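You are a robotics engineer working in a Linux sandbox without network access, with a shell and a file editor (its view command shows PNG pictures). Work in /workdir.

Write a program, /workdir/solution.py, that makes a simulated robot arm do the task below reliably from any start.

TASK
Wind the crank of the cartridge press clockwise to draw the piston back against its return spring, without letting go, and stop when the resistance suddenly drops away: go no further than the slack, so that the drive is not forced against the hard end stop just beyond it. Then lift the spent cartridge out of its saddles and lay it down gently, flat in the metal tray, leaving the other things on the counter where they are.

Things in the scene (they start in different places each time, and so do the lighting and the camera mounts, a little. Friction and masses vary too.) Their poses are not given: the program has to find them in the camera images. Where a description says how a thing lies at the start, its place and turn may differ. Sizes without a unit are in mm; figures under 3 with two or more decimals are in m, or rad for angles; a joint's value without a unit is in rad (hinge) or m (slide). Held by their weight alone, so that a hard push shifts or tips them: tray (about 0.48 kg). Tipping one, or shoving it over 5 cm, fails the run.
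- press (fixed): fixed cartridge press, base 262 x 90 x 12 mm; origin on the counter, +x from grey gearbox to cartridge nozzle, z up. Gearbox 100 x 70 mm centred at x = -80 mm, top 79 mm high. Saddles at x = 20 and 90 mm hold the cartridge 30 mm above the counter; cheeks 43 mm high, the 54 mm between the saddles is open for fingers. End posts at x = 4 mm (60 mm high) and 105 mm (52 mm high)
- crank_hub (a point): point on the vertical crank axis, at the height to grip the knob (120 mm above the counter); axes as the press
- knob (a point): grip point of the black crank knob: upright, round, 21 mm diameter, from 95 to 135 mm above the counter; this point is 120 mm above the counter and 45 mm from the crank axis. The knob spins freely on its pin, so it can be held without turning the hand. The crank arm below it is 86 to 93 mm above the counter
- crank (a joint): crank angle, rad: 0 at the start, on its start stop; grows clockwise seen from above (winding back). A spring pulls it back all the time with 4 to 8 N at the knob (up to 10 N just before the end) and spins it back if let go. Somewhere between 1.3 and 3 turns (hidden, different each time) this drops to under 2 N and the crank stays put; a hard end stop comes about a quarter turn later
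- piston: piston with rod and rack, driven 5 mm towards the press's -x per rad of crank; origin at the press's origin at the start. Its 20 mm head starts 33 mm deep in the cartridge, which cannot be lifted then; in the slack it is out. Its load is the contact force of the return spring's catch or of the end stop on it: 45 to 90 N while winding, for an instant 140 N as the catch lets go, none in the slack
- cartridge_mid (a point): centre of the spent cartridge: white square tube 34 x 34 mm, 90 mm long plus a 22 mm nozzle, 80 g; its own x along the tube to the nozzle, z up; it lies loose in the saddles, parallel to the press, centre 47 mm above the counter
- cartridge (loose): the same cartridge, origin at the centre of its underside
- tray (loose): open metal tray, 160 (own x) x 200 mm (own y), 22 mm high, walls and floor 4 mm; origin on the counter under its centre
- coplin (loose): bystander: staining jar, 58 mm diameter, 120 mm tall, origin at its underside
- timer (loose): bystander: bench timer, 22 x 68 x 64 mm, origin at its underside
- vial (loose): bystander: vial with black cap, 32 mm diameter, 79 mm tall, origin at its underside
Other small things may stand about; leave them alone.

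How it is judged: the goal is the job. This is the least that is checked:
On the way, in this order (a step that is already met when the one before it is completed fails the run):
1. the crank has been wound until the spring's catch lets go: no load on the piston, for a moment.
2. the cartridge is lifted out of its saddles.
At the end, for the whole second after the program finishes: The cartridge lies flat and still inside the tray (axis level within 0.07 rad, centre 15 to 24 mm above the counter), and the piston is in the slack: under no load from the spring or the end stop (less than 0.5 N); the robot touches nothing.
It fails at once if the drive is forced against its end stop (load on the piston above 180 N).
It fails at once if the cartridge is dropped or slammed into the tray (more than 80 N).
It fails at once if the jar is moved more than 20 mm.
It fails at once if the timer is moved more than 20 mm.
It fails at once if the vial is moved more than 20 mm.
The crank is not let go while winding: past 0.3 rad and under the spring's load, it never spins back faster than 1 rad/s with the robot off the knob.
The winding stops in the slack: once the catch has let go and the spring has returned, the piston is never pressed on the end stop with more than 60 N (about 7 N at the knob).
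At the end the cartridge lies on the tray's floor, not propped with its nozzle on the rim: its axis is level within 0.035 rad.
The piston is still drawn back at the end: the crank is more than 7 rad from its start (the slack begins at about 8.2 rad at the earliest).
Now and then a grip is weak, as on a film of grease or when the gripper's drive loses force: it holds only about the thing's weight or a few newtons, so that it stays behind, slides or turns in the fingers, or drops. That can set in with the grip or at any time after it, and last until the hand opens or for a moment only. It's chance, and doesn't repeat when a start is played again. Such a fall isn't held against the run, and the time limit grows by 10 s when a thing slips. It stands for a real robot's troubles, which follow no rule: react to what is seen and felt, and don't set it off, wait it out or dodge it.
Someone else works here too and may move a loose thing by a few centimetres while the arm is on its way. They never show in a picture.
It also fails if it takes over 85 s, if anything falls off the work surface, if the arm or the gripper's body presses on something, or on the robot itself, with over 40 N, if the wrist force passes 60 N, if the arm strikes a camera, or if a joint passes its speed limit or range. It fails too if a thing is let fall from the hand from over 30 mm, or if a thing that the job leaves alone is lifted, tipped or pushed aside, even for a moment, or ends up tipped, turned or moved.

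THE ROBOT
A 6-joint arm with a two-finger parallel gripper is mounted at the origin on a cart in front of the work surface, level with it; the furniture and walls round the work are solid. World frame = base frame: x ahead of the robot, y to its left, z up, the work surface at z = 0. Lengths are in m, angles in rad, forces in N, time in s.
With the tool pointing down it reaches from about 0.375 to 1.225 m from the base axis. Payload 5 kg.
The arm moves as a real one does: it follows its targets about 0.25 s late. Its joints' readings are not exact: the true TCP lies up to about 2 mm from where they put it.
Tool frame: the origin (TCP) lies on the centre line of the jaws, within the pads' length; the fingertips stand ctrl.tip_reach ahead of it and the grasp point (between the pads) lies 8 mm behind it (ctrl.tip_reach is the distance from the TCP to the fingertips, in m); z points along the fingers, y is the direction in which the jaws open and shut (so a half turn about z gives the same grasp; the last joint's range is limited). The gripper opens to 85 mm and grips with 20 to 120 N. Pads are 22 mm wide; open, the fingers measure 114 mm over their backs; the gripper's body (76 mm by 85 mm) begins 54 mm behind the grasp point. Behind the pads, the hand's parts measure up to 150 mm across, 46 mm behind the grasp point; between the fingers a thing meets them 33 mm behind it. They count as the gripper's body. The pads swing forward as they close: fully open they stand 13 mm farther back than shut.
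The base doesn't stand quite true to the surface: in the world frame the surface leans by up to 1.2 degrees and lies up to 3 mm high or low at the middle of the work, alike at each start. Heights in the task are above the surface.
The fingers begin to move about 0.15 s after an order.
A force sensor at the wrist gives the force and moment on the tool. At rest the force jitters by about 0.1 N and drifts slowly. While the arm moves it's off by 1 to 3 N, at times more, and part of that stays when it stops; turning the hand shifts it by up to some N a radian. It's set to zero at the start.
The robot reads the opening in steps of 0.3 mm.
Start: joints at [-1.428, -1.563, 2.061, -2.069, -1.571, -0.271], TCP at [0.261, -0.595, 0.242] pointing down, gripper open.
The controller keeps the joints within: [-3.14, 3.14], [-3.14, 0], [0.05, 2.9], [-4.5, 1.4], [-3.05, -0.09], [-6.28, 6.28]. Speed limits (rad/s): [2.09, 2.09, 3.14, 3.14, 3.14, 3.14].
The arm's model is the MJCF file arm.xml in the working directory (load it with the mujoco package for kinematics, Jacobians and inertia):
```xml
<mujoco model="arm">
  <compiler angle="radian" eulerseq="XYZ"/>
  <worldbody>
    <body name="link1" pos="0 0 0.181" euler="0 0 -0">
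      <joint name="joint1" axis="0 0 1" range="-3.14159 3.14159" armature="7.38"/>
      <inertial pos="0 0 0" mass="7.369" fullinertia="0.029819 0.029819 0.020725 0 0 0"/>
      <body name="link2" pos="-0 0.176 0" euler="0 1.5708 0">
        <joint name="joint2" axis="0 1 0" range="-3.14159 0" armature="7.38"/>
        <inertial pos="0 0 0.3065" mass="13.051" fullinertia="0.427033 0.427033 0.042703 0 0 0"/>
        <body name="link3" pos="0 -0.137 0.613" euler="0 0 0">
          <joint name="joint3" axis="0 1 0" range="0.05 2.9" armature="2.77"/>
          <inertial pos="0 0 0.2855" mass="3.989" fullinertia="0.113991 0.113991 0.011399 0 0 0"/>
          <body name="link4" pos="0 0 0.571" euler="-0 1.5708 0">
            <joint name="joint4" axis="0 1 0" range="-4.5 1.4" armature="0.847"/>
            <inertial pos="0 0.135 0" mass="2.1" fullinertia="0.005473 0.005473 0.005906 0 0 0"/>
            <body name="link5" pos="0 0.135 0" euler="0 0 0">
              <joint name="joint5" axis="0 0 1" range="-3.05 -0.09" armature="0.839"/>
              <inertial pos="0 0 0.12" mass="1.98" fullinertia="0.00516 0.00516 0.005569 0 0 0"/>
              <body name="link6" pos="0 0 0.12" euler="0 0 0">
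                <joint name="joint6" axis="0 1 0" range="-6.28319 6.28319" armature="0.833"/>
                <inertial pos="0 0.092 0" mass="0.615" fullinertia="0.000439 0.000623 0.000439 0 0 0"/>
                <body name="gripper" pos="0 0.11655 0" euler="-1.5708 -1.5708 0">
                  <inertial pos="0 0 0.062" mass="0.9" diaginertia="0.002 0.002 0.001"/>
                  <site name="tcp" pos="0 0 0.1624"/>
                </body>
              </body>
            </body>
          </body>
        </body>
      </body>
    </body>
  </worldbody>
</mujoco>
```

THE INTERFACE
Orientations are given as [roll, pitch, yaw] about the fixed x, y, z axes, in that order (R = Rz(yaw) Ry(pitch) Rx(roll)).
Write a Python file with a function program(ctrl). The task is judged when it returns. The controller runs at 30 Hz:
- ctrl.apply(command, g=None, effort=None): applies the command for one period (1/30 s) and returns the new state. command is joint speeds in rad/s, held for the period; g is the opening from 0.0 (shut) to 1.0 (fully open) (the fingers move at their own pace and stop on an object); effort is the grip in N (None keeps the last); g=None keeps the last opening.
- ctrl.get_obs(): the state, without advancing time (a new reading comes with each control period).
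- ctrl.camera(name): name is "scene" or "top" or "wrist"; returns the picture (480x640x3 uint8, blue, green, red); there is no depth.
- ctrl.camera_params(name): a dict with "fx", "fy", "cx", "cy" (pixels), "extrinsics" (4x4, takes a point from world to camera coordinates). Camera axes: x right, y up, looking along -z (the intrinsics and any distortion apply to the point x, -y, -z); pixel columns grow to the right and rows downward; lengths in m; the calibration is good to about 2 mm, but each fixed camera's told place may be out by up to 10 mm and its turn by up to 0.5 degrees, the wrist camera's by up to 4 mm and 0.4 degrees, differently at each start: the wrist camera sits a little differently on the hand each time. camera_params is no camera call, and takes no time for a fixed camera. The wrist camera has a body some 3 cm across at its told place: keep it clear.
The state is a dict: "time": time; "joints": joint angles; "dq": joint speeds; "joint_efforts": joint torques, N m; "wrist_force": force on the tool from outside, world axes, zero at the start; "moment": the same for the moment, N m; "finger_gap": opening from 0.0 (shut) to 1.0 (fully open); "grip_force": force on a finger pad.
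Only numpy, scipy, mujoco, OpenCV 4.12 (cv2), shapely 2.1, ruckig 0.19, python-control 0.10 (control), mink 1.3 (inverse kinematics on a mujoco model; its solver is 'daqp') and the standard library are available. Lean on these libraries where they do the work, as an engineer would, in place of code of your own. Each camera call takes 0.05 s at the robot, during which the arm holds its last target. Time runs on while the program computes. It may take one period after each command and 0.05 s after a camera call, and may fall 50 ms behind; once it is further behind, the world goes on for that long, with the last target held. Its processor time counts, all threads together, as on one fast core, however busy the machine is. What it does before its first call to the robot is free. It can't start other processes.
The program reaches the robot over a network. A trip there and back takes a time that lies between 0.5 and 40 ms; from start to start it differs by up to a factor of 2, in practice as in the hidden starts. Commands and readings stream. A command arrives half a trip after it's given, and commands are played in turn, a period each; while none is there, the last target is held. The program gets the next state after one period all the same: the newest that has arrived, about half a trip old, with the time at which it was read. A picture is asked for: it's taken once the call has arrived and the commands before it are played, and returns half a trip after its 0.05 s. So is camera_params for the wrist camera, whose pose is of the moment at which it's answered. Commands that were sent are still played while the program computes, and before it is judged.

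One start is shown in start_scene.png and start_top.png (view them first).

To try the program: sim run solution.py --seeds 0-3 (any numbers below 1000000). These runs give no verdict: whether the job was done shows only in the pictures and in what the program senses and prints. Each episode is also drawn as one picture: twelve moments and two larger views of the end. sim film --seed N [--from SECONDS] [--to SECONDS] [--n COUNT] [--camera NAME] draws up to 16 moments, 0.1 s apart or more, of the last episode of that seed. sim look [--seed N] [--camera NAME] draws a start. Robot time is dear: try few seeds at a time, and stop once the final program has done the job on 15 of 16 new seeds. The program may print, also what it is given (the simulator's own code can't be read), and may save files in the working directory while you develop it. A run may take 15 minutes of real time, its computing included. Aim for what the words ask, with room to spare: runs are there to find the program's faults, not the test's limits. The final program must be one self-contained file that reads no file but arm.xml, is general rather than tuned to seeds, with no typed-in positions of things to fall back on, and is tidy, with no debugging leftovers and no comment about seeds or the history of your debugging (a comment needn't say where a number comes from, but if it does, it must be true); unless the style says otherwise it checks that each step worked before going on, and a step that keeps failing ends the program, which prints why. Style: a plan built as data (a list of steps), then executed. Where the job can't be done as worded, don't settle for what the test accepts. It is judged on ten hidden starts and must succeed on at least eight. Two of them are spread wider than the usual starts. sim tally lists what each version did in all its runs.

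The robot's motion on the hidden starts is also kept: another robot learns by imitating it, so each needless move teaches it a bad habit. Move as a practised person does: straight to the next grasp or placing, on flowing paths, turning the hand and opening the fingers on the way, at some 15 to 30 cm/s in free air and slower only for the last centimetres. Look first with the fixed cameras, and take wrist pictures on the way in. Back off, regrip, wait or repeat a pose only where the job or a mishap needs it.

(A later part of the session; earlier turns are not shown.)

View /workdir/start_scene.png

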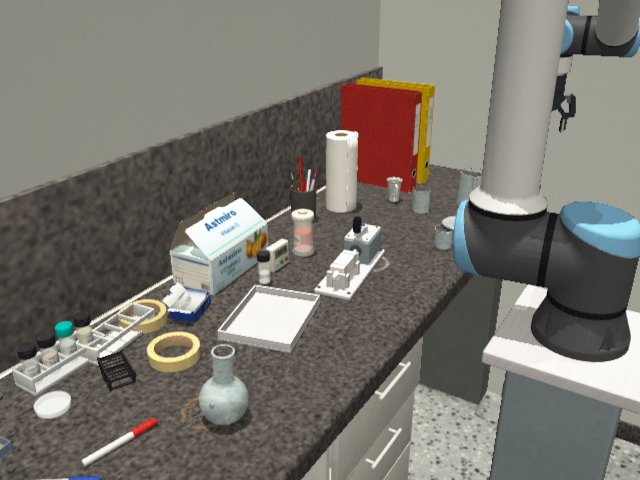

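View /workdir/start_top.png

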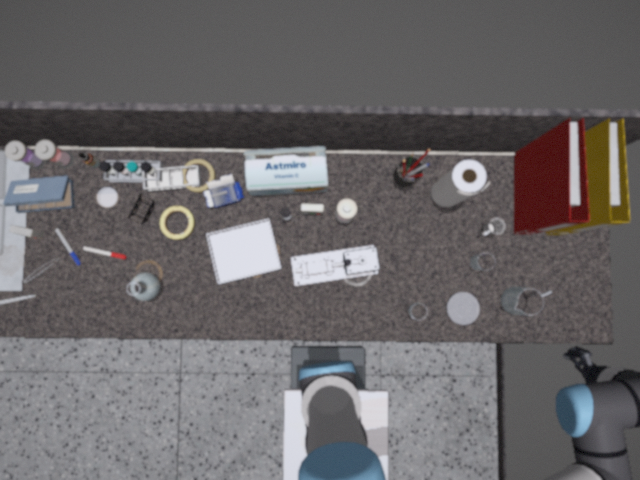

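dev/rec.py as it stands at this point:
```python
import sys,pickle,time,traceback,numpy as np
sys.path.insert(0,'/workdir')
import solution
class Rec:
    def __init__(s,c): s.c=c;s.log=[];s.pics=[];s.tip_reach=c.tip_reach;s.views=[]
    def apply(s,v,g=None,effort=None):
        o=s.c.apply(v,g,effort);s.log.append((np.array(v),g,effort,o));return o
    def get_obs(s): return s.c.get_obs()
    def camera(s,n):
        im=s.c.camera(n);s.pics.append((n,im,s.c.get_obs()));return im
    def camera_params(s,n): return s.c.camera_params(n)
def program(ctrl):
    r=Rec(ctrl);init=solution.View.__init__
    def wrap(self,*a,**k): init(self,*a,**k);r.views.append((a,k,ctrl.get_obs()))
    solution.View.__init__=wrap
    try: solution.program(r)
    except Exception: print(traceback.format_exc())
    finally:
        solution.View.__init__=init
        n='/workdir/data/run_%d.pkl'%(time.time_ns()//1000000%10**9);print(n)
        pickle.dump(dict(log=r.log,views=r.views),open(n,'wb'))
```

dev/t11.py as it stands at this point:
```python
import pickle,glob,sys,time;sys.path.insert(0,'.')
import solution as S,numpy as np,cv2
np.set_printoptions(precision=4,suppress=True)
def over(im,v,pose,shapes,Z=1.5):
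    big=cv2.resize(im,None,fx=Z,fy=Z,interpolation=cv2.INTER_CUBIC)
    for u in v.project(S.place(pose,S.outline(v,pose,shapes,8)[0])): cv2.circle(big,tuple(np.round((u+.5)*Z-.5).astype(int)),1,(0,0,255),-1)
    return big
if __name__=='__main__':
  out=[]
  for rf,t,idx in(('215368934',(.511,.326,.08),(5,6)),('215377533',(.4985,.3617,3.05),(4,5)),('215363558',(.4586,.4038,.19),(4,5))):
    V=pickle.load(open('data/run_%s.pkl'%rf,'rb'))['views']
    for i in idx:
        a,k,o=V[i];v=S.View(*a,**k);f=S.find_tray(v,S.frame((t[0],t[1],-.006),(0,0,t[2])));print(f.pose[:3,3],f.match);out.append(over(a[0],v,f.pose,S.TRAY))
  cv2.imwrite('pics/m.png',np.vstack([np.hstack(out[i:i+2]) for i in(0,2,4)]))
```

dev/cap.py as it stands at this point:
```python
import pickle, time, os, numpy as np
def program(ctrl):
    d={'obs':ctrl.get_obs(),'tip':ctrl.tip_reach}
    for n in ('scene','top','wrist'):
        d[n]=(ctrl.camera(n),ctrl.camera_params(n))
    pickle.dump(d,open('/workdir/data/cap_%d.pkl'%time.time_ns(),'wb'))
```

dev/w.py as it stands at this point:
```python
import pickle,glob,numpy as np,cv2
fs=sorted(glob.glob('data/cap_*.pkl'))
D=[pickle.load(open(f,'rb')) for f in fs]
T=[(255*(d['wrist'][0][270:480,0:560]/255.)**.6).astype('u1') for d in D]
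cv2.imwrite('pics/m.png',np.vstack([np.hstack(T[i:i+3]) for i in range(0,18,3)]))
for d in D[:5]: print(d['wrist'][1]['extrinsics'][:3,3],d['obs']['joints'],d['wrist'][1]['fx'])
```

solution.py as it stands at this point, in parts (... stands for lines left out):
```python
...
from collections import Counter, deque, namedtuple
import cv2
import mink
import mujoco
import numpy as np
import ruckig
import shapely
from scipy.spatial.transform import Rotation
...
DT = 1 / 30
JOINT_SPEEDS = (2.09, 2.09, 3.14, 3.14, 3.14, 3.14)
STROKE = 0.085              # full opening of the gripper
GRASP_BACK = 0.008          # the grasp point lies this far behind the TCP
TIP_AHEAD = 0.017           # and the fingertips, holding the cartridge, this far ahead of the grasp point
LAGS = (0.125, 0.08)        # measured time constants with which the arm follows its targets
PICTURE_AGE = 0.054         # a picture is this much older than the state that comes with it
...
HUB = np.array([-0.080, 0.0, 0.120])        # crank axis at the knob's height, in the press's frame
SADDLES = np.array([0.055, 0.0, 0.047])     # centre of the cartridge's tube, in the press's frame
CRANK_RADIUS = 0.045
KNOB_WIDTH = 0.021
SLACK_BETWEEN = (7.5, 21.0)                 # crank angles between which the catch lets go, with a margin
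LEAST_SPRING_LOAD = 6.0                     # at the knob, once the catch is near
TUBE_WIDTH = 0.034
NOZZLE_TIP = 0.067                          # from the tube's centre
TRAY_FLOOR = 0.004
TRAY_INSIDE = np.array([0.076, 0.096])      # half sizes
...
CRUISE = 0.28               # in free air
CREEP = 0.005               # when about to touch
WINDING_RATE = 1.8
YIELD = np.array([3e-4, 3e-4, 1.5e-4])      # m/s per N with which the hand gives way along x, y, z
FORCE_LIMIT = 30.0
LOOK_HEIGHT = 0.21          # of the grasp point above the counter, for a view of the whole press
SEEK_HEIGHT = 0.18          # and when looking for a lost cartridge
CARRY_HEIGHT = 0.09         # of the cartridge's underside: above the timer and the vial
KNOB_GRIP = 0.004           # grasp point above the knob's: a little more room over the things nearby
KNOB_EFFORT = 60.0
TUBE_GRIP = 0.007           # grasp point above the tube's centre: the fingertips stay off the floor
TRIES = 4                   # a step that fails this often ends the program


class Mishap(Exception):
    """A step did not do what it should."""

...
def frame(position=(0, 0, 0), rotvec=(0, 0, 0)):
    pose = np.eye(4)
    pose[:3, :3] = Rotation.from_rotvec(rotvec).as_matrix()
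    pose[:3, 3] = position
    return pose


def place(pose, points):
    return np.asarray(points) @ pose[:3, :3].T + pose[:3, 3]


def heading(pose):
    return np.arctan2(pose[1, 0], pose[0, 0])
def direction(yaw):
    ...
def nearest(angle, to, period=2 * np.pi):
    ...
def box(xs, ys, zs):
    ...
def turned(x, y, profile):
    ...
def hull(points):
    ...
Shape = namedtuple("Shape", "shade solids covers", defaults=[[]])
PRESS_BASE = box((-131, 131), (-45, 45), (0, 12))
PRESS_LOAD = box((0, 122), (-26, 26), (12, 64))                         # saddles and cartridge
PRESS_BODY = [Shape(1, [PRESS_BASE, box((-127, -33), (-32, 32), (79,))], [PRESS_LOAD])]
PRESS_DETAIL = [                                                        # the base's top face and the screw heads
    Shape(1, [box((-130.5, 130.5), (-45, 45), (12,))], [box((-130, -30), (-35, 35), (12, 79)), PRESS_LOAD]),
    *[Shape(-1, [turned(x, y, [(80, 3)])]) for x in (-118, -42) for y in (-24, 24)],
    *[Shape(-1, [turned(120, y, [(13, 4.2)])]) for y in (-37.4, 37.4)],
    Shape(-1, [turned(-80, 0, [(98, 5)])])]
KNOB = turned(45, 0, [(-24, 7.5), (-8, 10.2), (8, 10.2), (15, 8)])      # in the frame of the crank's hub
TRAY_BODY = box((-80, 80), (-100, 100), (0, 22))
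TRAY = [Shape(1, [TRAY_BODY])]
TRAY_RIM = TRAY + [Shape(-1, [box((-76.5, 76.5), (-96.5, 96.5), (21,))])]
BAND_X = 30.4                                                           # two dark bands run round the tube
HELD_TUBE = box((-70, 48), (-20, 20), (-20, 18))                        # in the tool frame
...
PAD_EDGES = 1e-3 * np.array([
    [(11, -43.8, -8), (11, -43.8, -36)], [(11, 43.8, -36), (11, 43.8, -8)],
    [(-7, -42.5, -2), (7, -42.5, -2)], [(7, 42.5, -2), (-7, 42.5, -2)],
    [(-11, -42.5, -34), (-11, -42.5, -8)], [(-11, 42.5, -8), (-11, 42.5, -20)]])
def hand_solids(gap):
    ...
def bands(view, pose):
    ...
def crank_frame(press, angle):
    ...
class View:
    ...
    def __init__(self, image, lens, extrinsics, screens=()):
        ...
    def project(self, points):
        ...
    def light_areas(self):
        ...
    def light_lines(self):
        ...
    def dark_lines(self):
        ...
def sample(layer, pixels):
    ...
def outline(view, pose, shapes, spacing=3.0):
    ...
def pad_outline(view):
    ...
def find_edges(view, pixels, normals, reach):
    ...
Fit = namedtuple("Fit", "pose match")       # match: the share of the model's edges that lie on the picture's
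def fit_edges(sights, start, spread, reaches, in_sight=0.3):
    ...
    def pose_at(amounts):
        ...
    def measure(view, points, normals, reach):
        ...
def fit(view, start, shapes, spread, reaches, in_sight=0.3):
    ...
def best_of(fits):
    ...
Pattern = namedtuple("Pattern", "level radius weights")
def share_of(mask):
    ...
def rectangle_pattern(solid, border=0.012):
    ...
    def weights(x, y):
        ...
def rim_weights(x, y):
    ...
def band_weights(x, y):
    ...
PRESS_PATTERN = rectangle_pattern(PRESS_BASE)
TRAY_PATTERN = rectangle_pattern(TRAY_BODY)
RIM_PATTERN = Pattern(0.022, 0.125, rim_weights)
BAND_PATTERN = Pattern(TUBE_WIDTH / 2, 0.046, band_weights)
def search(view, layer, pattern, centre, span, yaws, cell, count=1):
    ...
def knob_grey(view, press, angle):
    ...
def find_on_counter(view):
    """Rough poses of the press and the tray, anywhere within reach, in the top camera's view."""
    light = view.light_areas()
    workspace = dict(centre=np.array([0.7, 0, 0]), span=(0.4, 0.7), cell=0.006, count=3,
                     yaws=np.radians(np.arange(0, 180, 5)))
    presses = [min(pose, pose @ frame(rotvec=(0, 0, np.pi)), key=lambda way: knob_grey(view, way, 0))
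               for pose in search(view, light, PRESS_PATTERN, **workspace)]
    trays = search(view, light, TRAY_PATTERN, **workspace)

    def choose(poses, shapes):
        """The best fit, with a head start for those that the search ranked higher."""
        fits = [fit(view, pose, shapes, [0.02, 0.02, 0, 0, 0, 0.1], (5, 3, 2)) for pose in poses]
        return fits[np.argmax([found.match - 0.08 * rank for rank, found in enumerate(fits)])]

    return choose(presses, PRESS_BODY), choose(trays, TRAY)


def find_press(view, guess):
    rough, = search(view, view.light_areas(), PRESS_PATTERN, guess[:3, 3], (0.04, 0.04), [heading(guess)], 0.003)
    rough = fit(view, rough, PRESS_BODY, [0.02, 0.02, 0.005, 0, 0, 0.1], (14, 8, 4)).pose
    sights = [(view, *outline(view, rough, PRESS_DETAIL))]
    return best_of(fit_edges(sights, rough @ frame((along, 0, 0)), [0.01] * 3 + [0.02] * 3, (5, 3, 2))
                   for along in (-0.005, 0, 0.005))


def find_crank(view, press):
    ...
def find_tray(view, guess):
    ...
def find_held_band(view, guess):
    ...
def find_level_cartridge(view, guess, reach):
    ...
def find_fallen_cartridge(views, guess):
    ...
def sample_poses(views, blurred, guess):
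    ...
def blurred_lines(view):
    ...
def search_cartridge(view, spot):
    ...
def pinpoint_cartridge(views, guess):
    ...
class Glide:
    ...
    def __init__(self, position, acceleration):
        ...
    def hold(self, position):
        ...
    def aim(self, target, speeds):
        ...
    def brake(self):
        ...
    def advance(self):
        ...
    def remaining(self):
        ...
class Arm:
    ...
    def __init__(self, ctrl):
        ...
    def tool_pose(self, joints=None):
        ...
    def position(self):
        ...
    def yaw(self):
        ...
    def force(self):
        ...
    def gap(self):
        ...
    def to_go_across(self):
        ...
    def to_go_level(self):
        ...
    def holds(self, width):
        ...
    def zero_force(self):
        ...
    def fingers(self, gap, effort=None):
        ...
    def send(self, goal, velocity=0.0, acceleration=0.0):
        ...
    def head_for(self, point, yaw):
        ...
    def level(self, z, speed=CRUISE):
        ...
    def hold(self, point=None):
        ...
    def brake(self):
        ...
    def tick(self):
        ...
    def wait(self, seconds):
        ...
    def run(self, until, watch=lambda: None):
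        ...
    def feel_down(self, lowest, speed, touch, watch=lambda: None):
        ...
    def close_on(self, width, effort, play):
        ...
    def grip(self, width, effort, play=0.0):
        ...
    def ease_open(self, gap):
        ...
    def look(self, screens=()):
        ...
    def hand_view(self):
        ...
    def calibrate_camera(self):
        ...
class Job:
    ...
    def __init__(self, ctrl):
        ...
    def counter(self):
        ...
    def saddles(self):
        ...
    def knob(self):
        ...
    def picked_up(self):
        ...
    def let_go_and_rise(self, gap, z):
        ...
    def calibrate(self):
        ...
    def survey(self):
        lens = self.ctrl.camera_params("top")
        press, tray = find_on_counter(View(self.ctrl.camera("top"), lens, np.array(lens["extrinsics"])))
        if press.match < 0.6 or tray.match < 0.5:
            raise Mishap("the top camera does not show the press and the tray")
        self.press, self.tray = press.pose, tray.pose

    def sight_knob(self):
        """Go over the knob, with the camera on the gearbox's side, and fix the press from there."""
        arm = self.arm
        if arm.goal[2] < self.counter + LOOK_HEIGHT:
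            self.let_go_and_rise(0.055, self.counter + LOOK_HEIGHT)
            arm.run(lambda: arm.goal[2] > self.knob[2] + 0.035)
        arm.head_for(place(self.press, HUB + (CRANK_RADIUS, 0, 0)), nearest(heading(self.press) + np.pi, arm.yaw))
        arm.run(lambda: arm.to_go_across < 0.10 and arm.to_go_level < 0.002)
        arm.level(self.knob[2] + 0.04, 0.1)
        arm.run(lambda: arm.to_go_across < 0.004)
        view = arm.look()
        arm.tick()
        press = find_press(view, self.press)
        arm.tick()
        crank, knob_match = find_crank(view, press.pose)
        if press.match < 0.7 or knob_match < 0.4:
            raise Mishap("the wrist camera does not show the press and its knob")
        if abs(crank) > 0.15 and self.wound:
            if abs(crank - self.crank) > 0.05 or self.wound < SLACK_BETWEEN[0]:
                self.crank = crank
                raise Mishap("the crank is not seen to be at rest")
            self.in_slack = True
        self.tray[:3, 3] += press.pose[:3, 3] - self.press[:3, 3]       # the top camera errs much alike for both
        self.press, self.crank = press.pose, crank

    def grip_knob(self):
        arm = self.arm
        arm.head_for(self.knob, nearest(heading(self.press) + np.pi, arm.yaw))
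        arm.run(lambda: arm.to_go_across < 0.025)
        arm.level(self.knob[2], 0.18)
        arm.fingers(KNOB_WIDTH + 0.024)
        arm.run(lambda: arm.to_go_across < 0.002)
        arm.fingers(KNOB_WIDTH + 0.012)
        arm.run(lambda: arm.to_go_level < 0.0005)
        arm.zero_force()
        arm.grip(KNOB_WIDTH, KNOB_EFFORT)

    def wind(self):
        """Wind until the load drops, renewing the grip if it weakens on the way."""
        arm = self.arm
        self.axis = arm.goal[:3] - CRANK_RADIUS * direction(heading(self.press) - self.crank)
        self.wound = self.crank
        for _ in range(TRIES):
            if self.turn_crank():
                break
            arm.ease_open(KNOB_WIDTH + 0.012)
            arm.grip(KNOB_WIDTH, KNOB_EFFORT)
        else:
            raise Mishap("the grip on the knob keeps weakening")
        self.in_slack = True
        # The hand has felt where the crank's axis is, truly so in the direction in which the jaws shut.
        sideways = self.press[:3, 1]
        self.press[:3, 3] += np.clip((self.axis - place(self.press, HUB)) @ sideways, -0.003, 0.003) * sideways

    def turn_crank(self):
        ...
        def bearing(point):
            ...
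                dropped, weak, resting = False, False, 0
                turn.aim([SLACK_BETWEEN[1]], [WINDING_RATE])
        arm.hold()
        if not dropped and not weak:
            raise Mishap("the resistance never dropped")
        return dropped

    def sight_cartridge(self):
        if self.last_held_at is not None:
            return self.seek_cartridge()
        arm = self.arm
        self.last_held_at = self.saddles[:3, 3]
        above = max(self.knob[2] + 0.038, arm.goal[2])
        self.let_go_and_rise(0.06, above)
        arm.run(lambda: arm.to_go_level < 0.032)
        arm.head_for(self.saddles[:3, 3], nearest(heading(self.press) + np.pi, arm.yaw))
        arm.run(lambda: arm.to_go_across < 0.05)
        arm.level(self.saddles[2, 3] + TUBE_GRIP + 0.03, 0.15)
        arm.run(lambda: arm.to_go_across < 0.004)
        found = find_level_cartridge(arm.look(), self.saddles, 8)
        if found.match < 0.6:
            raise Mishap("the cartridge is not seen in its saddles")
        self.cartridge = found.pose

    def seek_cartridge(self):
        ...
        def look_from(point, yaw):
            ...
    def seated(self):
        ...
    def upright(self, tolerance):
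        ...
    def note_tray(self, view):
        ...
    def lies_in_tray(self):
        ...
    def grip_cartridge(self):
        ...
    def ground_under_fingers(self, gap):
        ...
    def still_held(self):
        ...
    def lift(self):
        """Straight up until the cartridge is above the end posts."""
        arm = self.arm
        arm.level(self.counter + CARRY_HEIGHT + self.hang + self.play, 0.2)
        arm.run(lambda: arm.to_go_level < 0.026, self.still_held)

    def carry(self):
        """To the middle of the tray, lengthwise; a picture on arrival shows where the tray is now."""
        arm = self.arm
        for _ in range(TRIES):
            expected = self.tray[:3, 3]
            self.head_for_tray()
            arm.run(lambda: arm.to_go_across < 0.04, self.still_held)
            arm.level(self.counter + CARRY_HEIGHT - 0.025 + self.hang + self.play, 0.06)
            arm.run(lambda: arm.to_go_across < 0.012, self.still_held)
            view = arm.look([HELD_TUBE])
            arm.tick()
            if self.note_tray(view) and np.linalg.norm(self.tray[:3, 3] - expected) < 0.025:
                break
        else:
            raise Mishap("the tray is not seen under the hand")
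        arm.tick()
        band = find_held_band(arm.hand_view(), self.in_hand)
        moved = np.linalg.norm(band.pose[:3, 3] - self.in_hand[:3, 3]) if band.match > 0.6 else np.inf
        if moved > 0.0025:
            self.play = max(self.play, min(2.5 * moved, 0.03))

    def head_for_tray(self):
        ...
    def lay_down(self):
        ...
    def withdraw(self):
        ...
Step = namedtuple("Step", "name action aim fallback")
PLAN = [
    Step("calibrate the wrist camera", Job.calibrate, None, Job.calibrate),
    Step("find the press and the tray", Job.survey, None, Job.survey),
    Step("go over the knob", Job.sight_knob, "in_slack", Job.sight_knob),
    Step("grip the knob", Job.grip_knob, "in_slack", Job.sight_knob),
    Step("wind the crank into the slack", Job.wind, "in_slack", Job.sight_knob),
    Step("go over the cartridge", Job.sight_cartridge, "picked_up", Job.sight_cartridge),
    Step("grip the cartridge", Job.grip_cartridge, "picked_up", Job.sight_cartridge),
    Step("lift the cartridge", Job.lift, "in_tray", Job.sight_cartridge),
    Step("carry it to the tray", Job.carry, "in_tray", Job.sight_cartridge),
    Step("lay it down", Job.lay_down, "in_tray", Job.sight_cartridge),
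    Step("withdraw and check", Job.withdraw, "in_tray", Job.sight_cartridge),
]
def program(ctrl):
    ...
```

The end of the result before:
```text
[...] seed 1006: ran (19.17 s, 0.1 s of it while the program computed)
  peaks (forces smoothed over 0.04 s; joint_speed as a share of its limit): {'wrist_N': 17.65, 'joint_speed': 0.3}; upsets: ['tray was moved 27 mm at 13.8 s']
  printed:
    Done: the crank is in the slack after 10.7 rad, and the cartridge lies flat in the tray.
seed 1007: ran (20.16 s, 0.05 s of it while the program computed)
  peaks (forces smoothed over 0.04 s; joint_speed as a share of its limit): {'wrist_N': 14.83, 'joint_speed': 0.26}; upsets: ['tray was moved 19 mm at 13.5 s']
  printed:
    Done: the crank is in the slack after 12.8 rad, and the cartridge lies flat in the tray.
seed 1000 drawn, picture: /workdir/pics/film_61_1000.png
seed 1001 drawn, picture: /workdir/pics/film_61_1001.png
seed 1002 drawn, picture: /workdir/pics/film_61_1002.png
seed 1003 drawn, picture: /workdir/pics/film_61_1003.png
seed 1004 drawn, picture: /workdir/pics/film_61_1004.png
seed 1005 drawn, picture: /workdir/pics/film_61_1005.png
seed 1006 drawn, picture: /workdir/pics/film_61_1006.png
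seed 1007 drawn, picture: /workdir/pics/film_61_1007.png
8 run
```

```bash
cd /workdir; sim run dev/rec.py --seeds 1001 | tail -5; cat > dev/t18.py <<'E'
import sys;sys.path.insert(0,'dev')
from t11 import *
vs=pickle.load(open(sorted(glob.glob('data/run*'))[-1],'rb'))['views'];a,k,o=[v for v in vs if v[0][1]['fx']>450][0];tv=S.View(*a,**k);p=S.find_on_counter(tv)[0];print(p);out=[over(a[0],tv,p.pose,S.PRESS_BODY)]
for a,k,o in [v for v in vs if v[2]['time']>1.5][:3]:
    v=S.View(*a,**k);f=S.find_press(v,p.pose);print(f.pose[:3,3],f.match,S.find_crank(v,f.pose));out.append(over(a[0],v,f.pose,S.PRESS_DETAIL))
cv2.imwrite('pics/m.png',np.vstack([np.hstack(out[:2]),np.hstack(out[2:])]))
E
python dev/t18.py
```

View /workdir/pics/m.png

```text
    4.4 s, 'go over the knob' failed: the wrist camera does not show the press and its knob
    Giving up: 'go over the knob' failed 4 times.
    /workdir/data/run_216827523.pkl
seed 1001 drawn, picture: /workdir/pics/film_62_1001.png
1 run
Fit(pose=array([[-0.1658,  0.9862,  0.    ,  0.4648],
       [-0.9862, -0.1658,  0.    , -0.2432],
       [ 0.    ,  0.    ,  1.    ,  0.    ],
       [ 0.    ,  0.    ,  0.    ,  1.    ]]), match=np.float64(0.8169014084507042))
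[ 0.4707 -0.219  -0.008 ] 0.7007299270072993 (np.float64(-3.0073392966241985), np.float64(0.39285714285714285))
[ 0.4706 -0.2185 -0.0083] 0.6519823788546255 (np.float64(-0.005670128599691182), np.float64(0.08695652173913043))
[ 0.4695 -0.2265 -0.0074] 0.6787330316742082 (np.float64(-0.041043751571015585), np.float64(0.15217391304347827))
```

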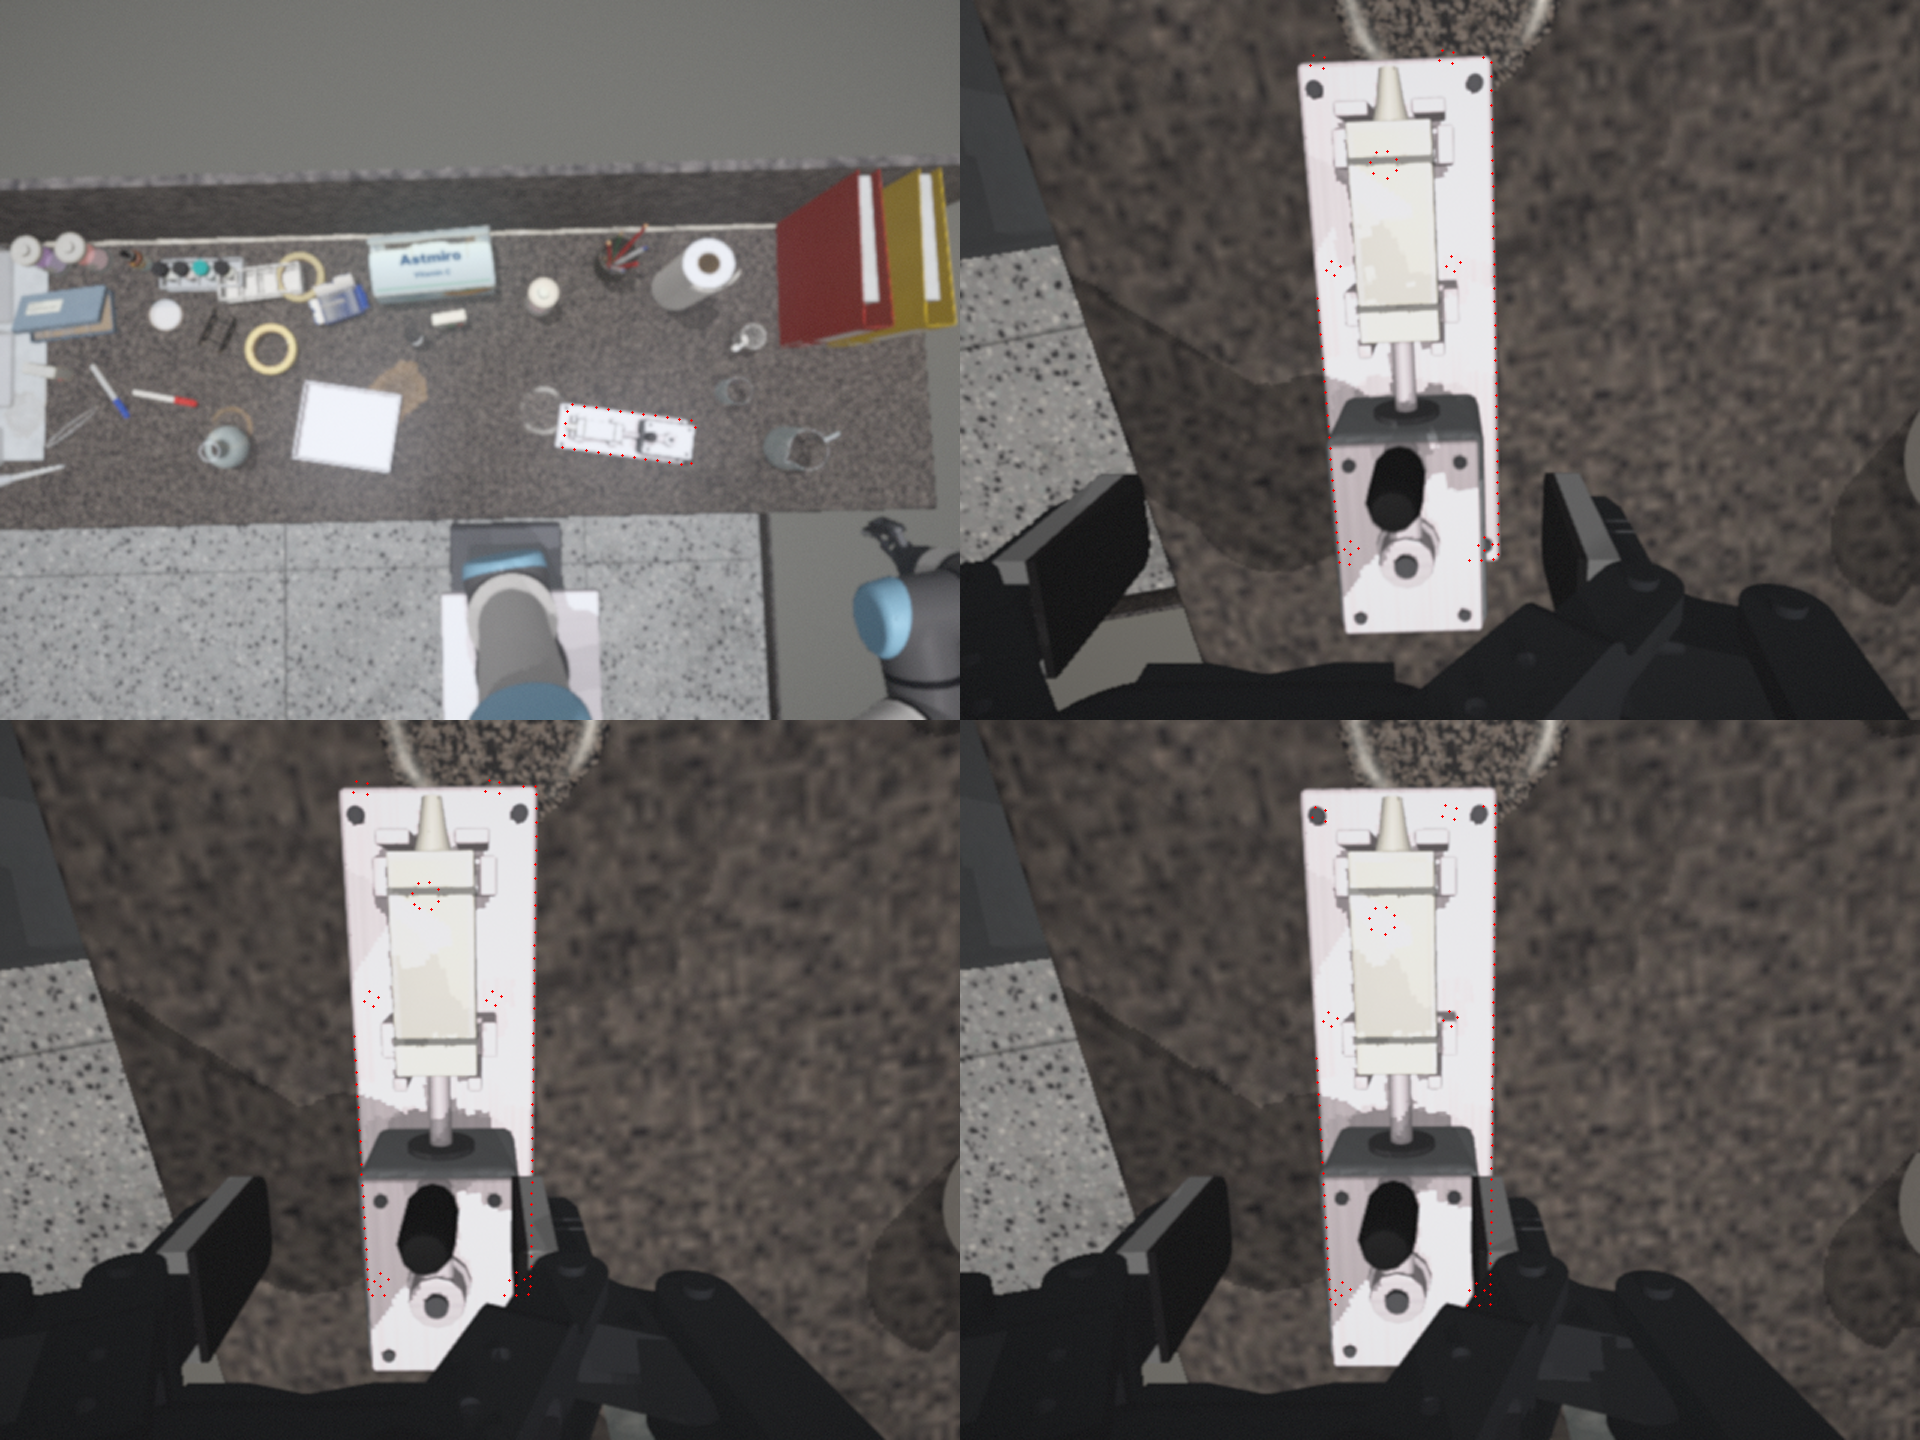

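```bash
cd /workdir; python - <<'E'
s=open('solution.py').read()
def rep(a,b):
    global s
    assert s.count(a)>=1,a
    s=s.replace(a,b)
def between(a,b,new):
    global s
    i=s.index(a);j=s.index(b,i);s=s[:i]+new+s[j:]
between("    presses = [min(pose, pose @","def find_press",'''    on_counter = [0.02, 0.02, 0, 0, 0, 0.1]

    def fit_press(rough):
        """Of the two ways round, the one that puts the knob on something dark."""
        ways = [fit(view, pose, PRESS_BODY, on_counter, (5, 3, 2)) for pose in (rough, rough @ HALF_TURN)]
        return min(ways, key=lambda way: min(knob_grey(view, way.pose @ frame((along, 0, 0)), 0)
                                             for along in np.linspace(-0.012, 0.012, 5)))

    def choose(fits):
        """The best fit, with a head start for those that the search ranked higher."""
        return fits[np.argmax([found.match - 0.08 * rank for rank, found in enumerate(fits)])]

    return (choose([fit_press(pose) for pose in search(view, light, PRESS_PATTERN, **workspace)]),
            choose([fit(view, pose, TRAY, on_counter, (5, 3, 2))
                    for pose in search(view, light, TRAY_PATTERN, **workspace)]))


''')
rep("def place(pose","HALF_TURN = frame(rotvec=(0, 0, np.pi))\n\n\ndef place(pose")
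rep('''        arm.tick()
        crank, knob_match = find_crank(view, press.pose)
        if press.match < 0.7 or knob_match < 0.4:
            raise Mishap("the wrist camera does not show the press and its knob")
''','''        if press.match < 0.82:
            reverse = find_press(view, self.press @ HALF_TURN)
            if reverse.match > press.match + 0.1:
                self.press = reverse.pose
            raise Mishap("the press is not as the top camera showed it")
        arm.tick()
        crank, knob_match = find_crank(view, press.pose)
        if knob_match < 0.35:
            raise Mishap("the wrist camera does not show the knob")
''')
rep("for along in (-0.005, 0, 0.005))","for along in (-0.006, 0, 0.006))")
open('solution.py','w').write(s)
E
cat >> dev/t18.py <<'E'
for a,k,o in [v for v in vs if v[2]['time']>1.5]:
    v=S.View(*a,**k);print('rev',S.find_press(v,S.frame((.4648,-.2432,0),(0,0,1.404))).match)
E
python dev/t18.py | tail -7; sim run dev/cap.py --seeds 2000-2047 >/dev/null; cat > dev/t19.py <<'E'
import pickle,glob,sys,time;sys.path.insert(0,'.')
import solution as S,numpy as np,cv2
np.set_printoptions(precision=3,suppress=True,linewidth=160)
R=[];ims=[]
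for f in sorted(glob.glob('data/cap_*.pkl')):
    d=pickle.load(open(f,'rb'));im,c=d['top'];v=S.View(im,c,c['extrinsics']);p,t=S.find_on_counter(v)
    a=S.Arm(type('C',(),dict(get_obs=lambda s:d['obs'],camera=lambda s,n:d[n][0],camera_params=lambda s,n:d[n][1]))());M=a.tool_to_camera.copy();a.calibrate_camera()
    R.append([*p.pose[:2,3],S.heading(p.pose),p.match,*t.pose[:2,3],S.nearest(S.heading(t.pose),0,np.pi),t.match,*(np.linalg.inv(M)@a.tool_to_camera)[:3,3]*1e3])
    im=im.copy()
    for pose,sh in((p.pose,S.PRESS_BODY),(t.pose,S.TRAY)):
        for u in v.project(S.place(pose,S.outline(v,pose,sh,5)[0])): im[int(u[1]+.5),int(u[0]+.5)]=(0,0,255)
    ims.append(im[150:350,160:480])
R=np.array(R);print(len(R),R.min(0),R.max(0),sep='\n')
cv2.imwrite('pics/m.png',np.vstack([np.hstack(ims[i:i+6]) for i in range(24,72,6)]))
E
python dev/t19.py
```

View /workdir/pics/m.png

```text
[ 0.4708 -0.2189 -0.0081] 0.9442622950819672 (np.float64(-0.0026346271197787985), np.float64(0.673469387755102))
[ 0.4705 -0.2198 -0.0086] 0.9465648854961832 (np.float64(-0.00604229917932253), np.float64(0.6470588235294118))
[ 0.4708 -0.2189 -0.0081] 0.9509433962264151 (np.float64(-0.002830119145251553), np.float64(0.6666666666666666))
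rev 0.9442622950819672
rev 0.9694656488549618
rev 0.9543726235741445
rev 0.9429657794676806
72
[ 0.408 -0.246  0.783  0.847  0.398  0.181 -0.334  0.519 -2.191 -2.712 -4.852]
[0.682 0.087 2.422 1.    0.638 0.426 0.275 1.    3.939 3.154 2.991]
```

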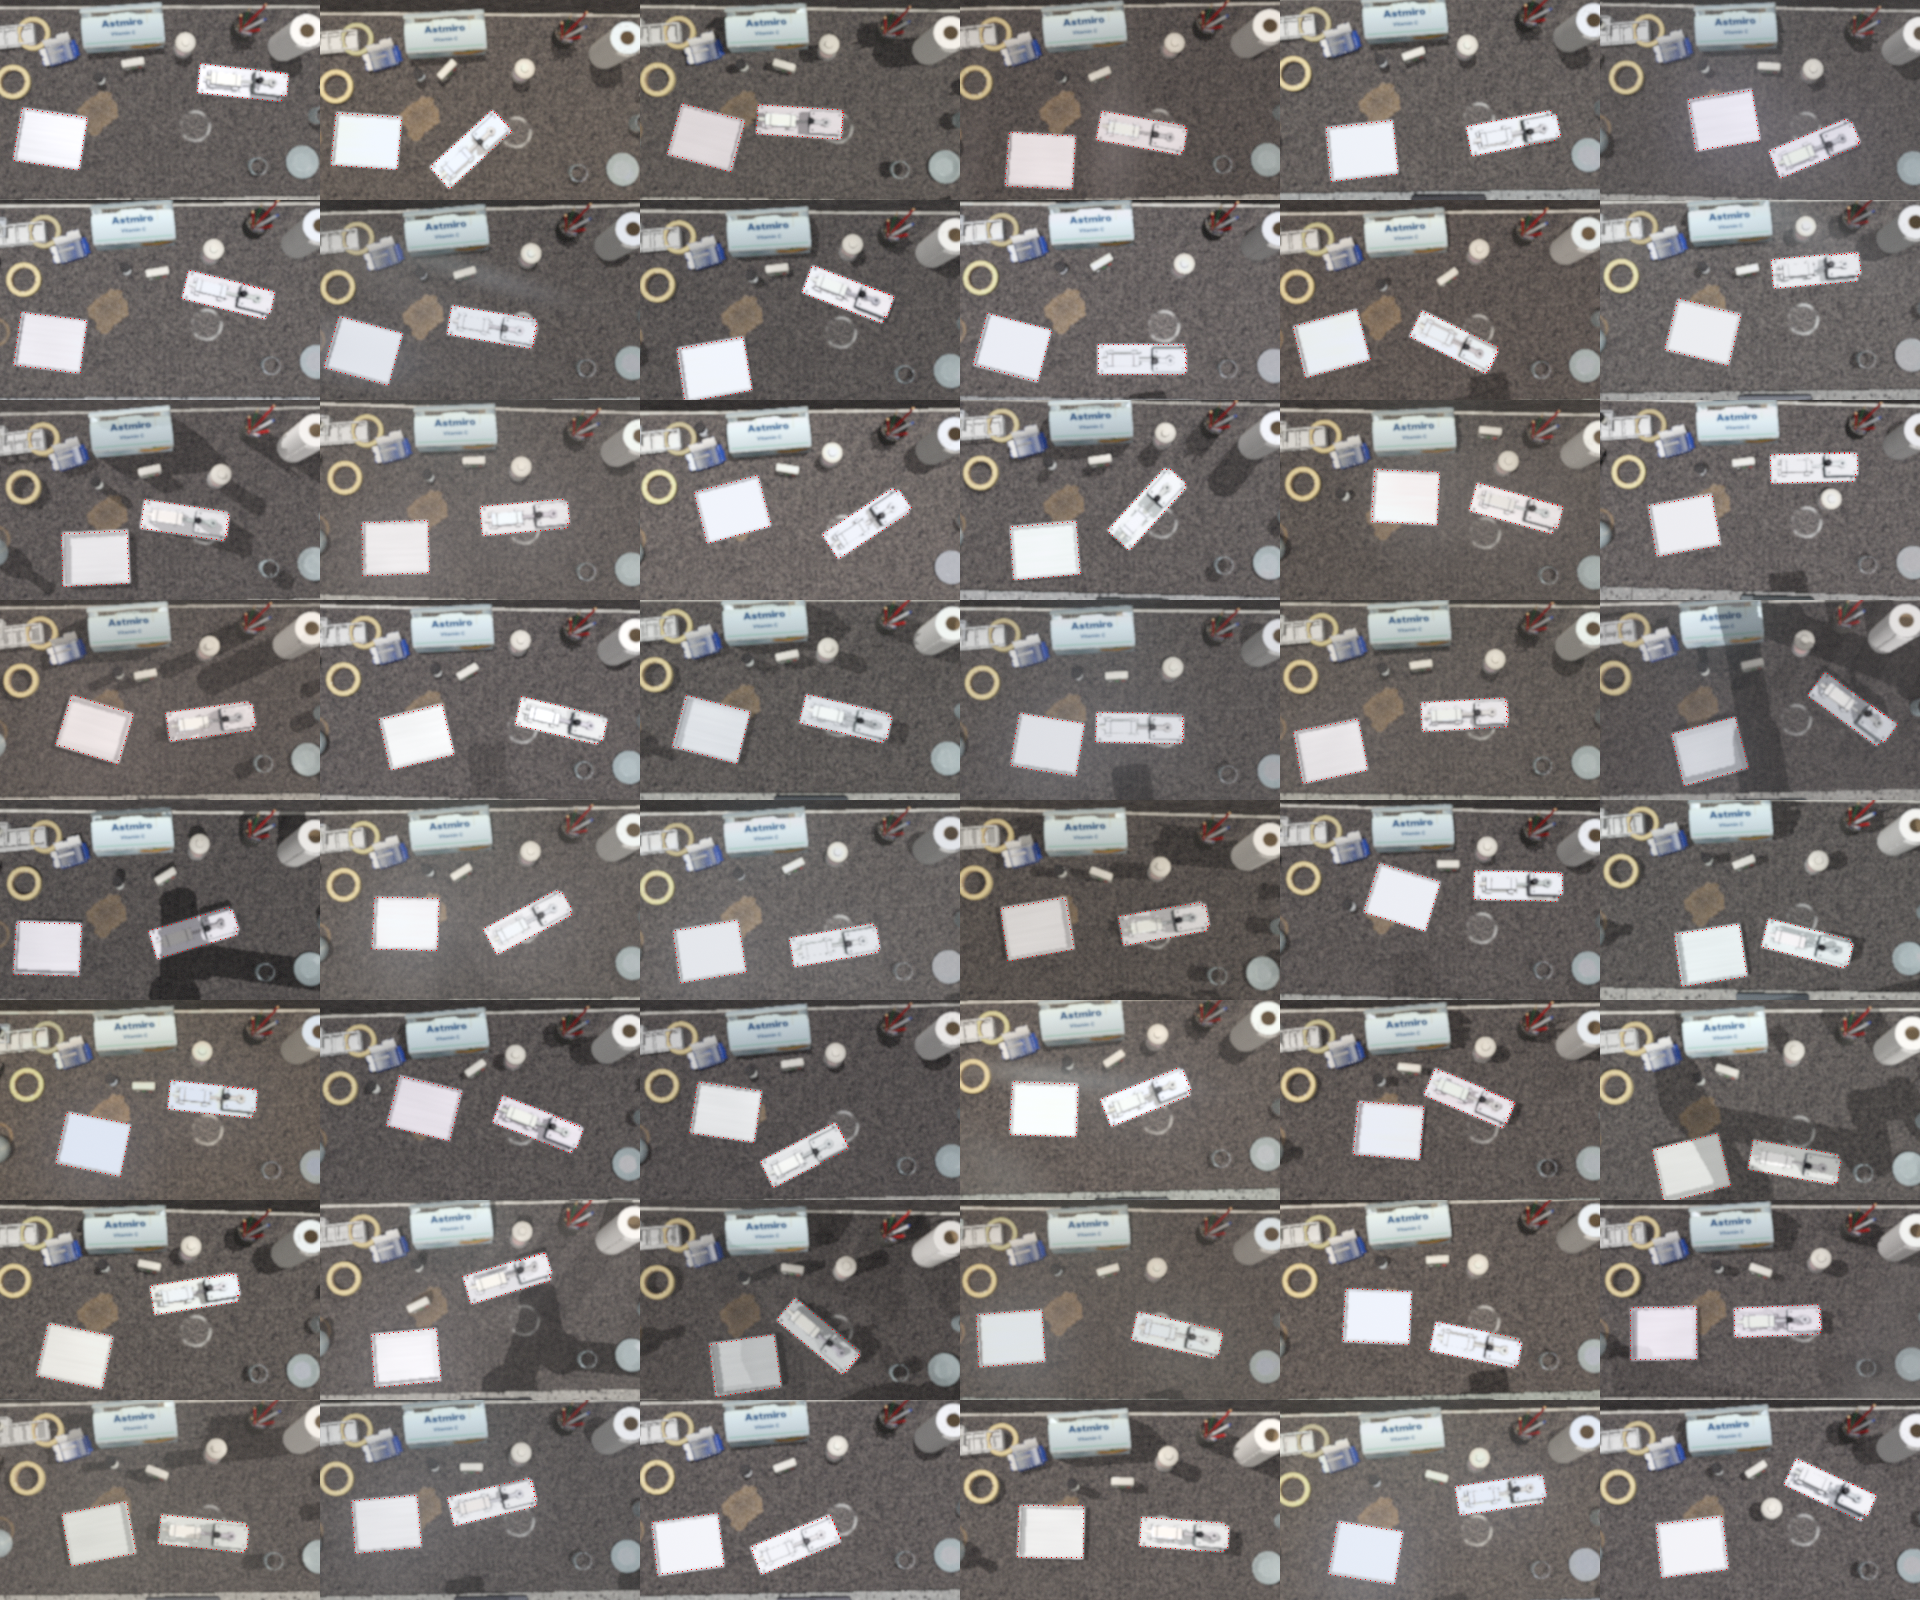

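```bash
cd /workdir; python - <<'E'
s=open('solution.py').read()
def rep(a,b):
    global s
    assert s.count(a)==1,a
    s=s.replace(a,b)
rep("CARRY_HEIGHT = 0.09         # of the cartridge's underside: above the timer and the vial","CARRY_HEIGHT = 0.135        # of the cartridge's underside: above the jar, which may stand in the way\nHOVER_HEIGHT = 0.06         # and over the tray, until a picture has shown where the tray is")
rep("KNOB_EFFORT = 60.0","KNOB_EFFORT = 60.0\nKNOB_OPENING = 0.031        # no wider beside the knob, for the jar may stand close to its circle")
rep("tray.match < 0.5:","tray.match < 0.35:")
rep('''            self.let_go_and_rise(0.055, self.counter + LOOK_HEIGHT)
            arm.run(lambda: arm.goal[2] > self.knob[2] + 0.035)
''','''            self.let_go_and_rise(max(arm.gap, KNOB_OPENING), self.counter + LOOK_HEIGHT)
            arm.run(lambda: arm.goal[2] > self.knob[2] + 0.035)
            arm.fingers(STROKE)
''')
rep("        arm.fingers(KNOB_WIDTH + 0.012)\n","        arm.fingers(KNOB_OPENING)\n")
rep("arm.ease_open(KNOB_WIDTH + 0.012)","arm.ease_open(KNOB_OPENING)")
rep('''        above = max(self.knob[2] + 0.038, arm.goal[2])
        self.let_go_and_rise(0.06, above)
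        arm.run(lambda: arm.to_go_level < 0.032)
''','''        self.let_go_and_rise(max(arm.gap, KNOB_OPENING), max(arm.goal[2], self.knob[2] + 0.045))
        arm.run(lambda: arm.to_go_level < 0.025)
        arm.fingers(0.06)
''')
rep("self.knob[2] + 0.038","self.knob[2] + 0.038") if "self.knob[2] + 0.038" in s else None
rep('''        """Straight up until the cartridge is above the end posts."""''','''        """Straight up, until the cartridge is well above the end posts."""''')
rep('''self.hang + self.play, 0.2)
        arm.run(lambda: arm.to_go_level < 0.026''','''self.hang + self.play, 0.24)
        arm.run(lambda: arm.to_go_level < 0.05''')
rep('''arm.to_go_across < 0.04, self.still_held)
            arm.level(self.counter + CARRY_HEIGHT - 0.025 + self.hang + self.play, 0.06)''','''arm.to_go_across < 0.06, self.still_held)
            arm.level(self.counter + HOVER_HEIGHT + self.hang + self.play, 0.13)''')
rep('''    def sight_cartridge(self):
''','''    def sight_cartridge(self):
        """From the knob to over the saddles, with a picture on the way down."""
''')
open('solution.py','w').write(s)
E
python - <<'E'
import subprocess,glob,pickle,cv2,numpy as np
C=[pickle.load(open(f,'rb'))['top'][0] for f in sorted(glob.glob('/workdir/data/cap_*.pkl'))[24:]]
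for k in (9,17,24,47):
    for s in sorted(range(max(0,k-3),min(48,k+4)),key=lambda s:abs(s-k)):
        f=subprocess.run(['sim','look','--seed',str(2000+s),'--camera','top'],capture_output=True,text=True).stdout.split()[-1]
        if np.abs(cv2.imread(f).astype(int)-C[k]).mean()<5: print(k,2000+s);break
E
```

```text
9 2010
17 2017
24 2024
47 2047
```

```bash
cd /workdir; sim run solution.py --seeds 2010,2017,2024,2047,1001; sim film --seed 2047 --from 11 --to 19 --n 16 --camera scene
```

```text
seed 2010: ran (19.03 s, 0.06 s of it while the program computed)
  peaks (forces smoothed over 0.04 s; joint_speed as a share of its limit): {'wrist_N': 15.97, 'joint_speed': 0.34}
  printed:
    Done: the crank is in the slack after 10.1 rad, and the cartridge lies flat in the tray.
seed 2017: ran (23.9 s, 0.1 s of it while the program computed)
  peaks (forces smoothed over 0.04 s; joint_speed as a share of its limit): {'wrist_N': 14.79, 'joint_speed': 0.23}; upsets: ['tray was moved 28 mm at 18.6 s']
  printed:
    Done: the crank is in the slack after 18.0 rad, and the cartridge lies flat in the tray.
seed 2024: ran (18.46 s, 0.05 s of it while the program computed)
  peaks (forces smoothed over 0.04 s; joint_speed as a share of its limit): {'wrist_N': 13.36, 'joint_speed': 0.28}; upsets: ['tray was moved 19 mm at 13.6 s']
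  printed:
    Done: the crank is in the slack after 8.8 rad, and the cartridge lies flat in the tray.
seed 2047: ran (22.75 s, 0.05 s of it while the program computed)
  peaks (forces smoothed over 0.04 s; joint_speed as a share of its limit): {'wrist_N': 12.64, 'joint_speed': 0.29}; upsets: ['tray was moved 19 mm at 16.0 s']
  printed:
    Done: the crank is in the slack after 13.7 rad, and the cartridge lies flat in the tray.
seed 1001: ran (23.48 s, 0.05 s of it while the program computed)
  peaks (forces smoothed over 0.04 s; joint_speed as a share of its limit): {'wrist_N': 15.83, 'joint_speed': 0.29}; upsets: ['tray was moved 31 mm at 18.2 s']
  printed:
    Done: the crank is in the slack after 17.9 rad, and the cartridge lies flat in the tray.
seed 1001 drawn, picture: /workdir/pics/film_115_1001.png
seed 2010 drawn, picture: /workdir/pics/film_115_2010.png
seed 2017 drawn, picture: /workdir/pics/film_115_2017.png
seed 2024 drawn, picture: /workdir/pics/film_115_2024.png
seed 2047 drawn, picture: /workdir/pics/film_115_2047.png
5 run
picture: /workdir/pics/part_1_2047.png
```

View /workdir/pics/part_1_2047.png

```bash
cd /workdir; cat > dev/by.py <<'E'
import sys,subprocess,cv2,numpy as np
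# first and last top frames side by side
for s in sys.argv[1:]:
    print(subprocess.run(['sim','film','--seed',s,'--n','2','--camera','top'],capture_output=True,text=True).stdout)
E
python dev/by.py 2017 2047
```

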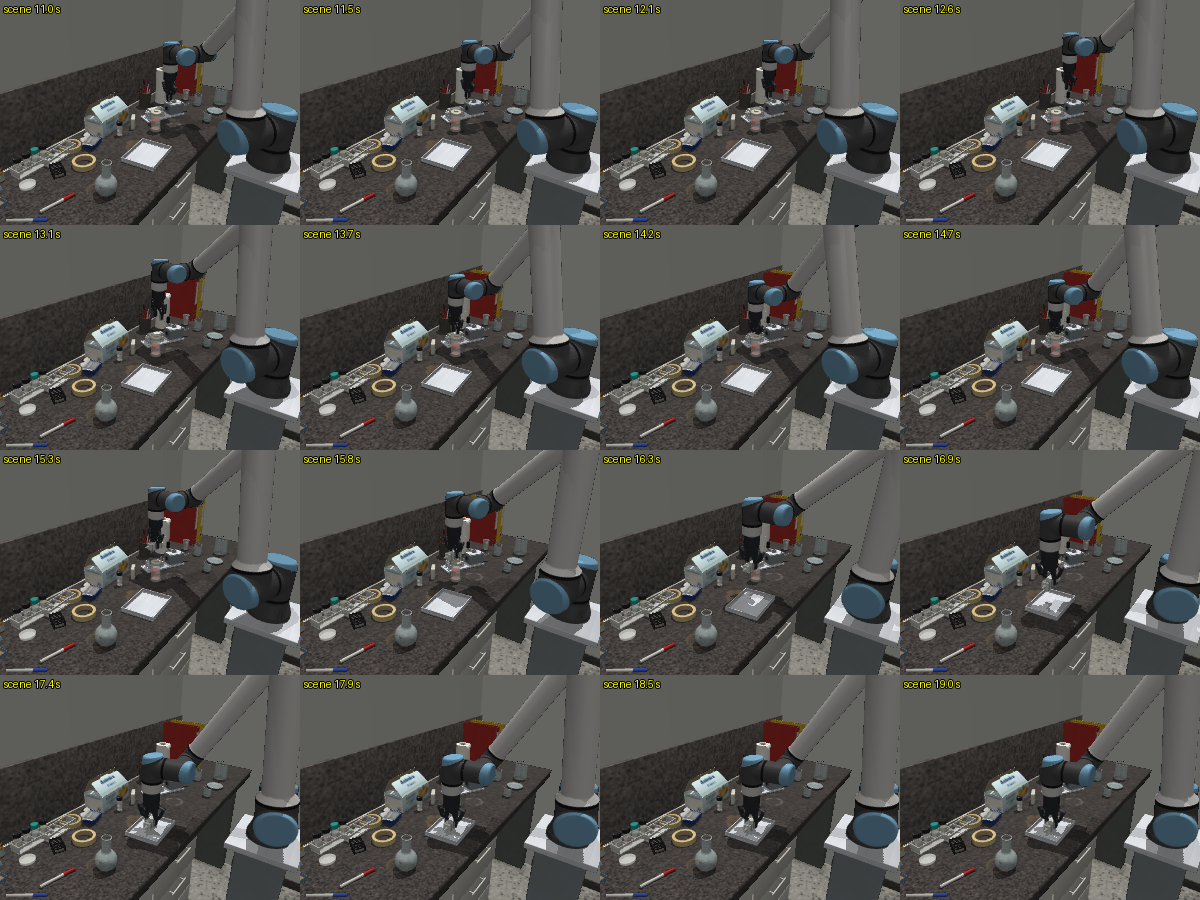

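```text
picture: /workdir/pics/part_2_2017.png

picture: /workdir/pics/part_3_2047.png
```

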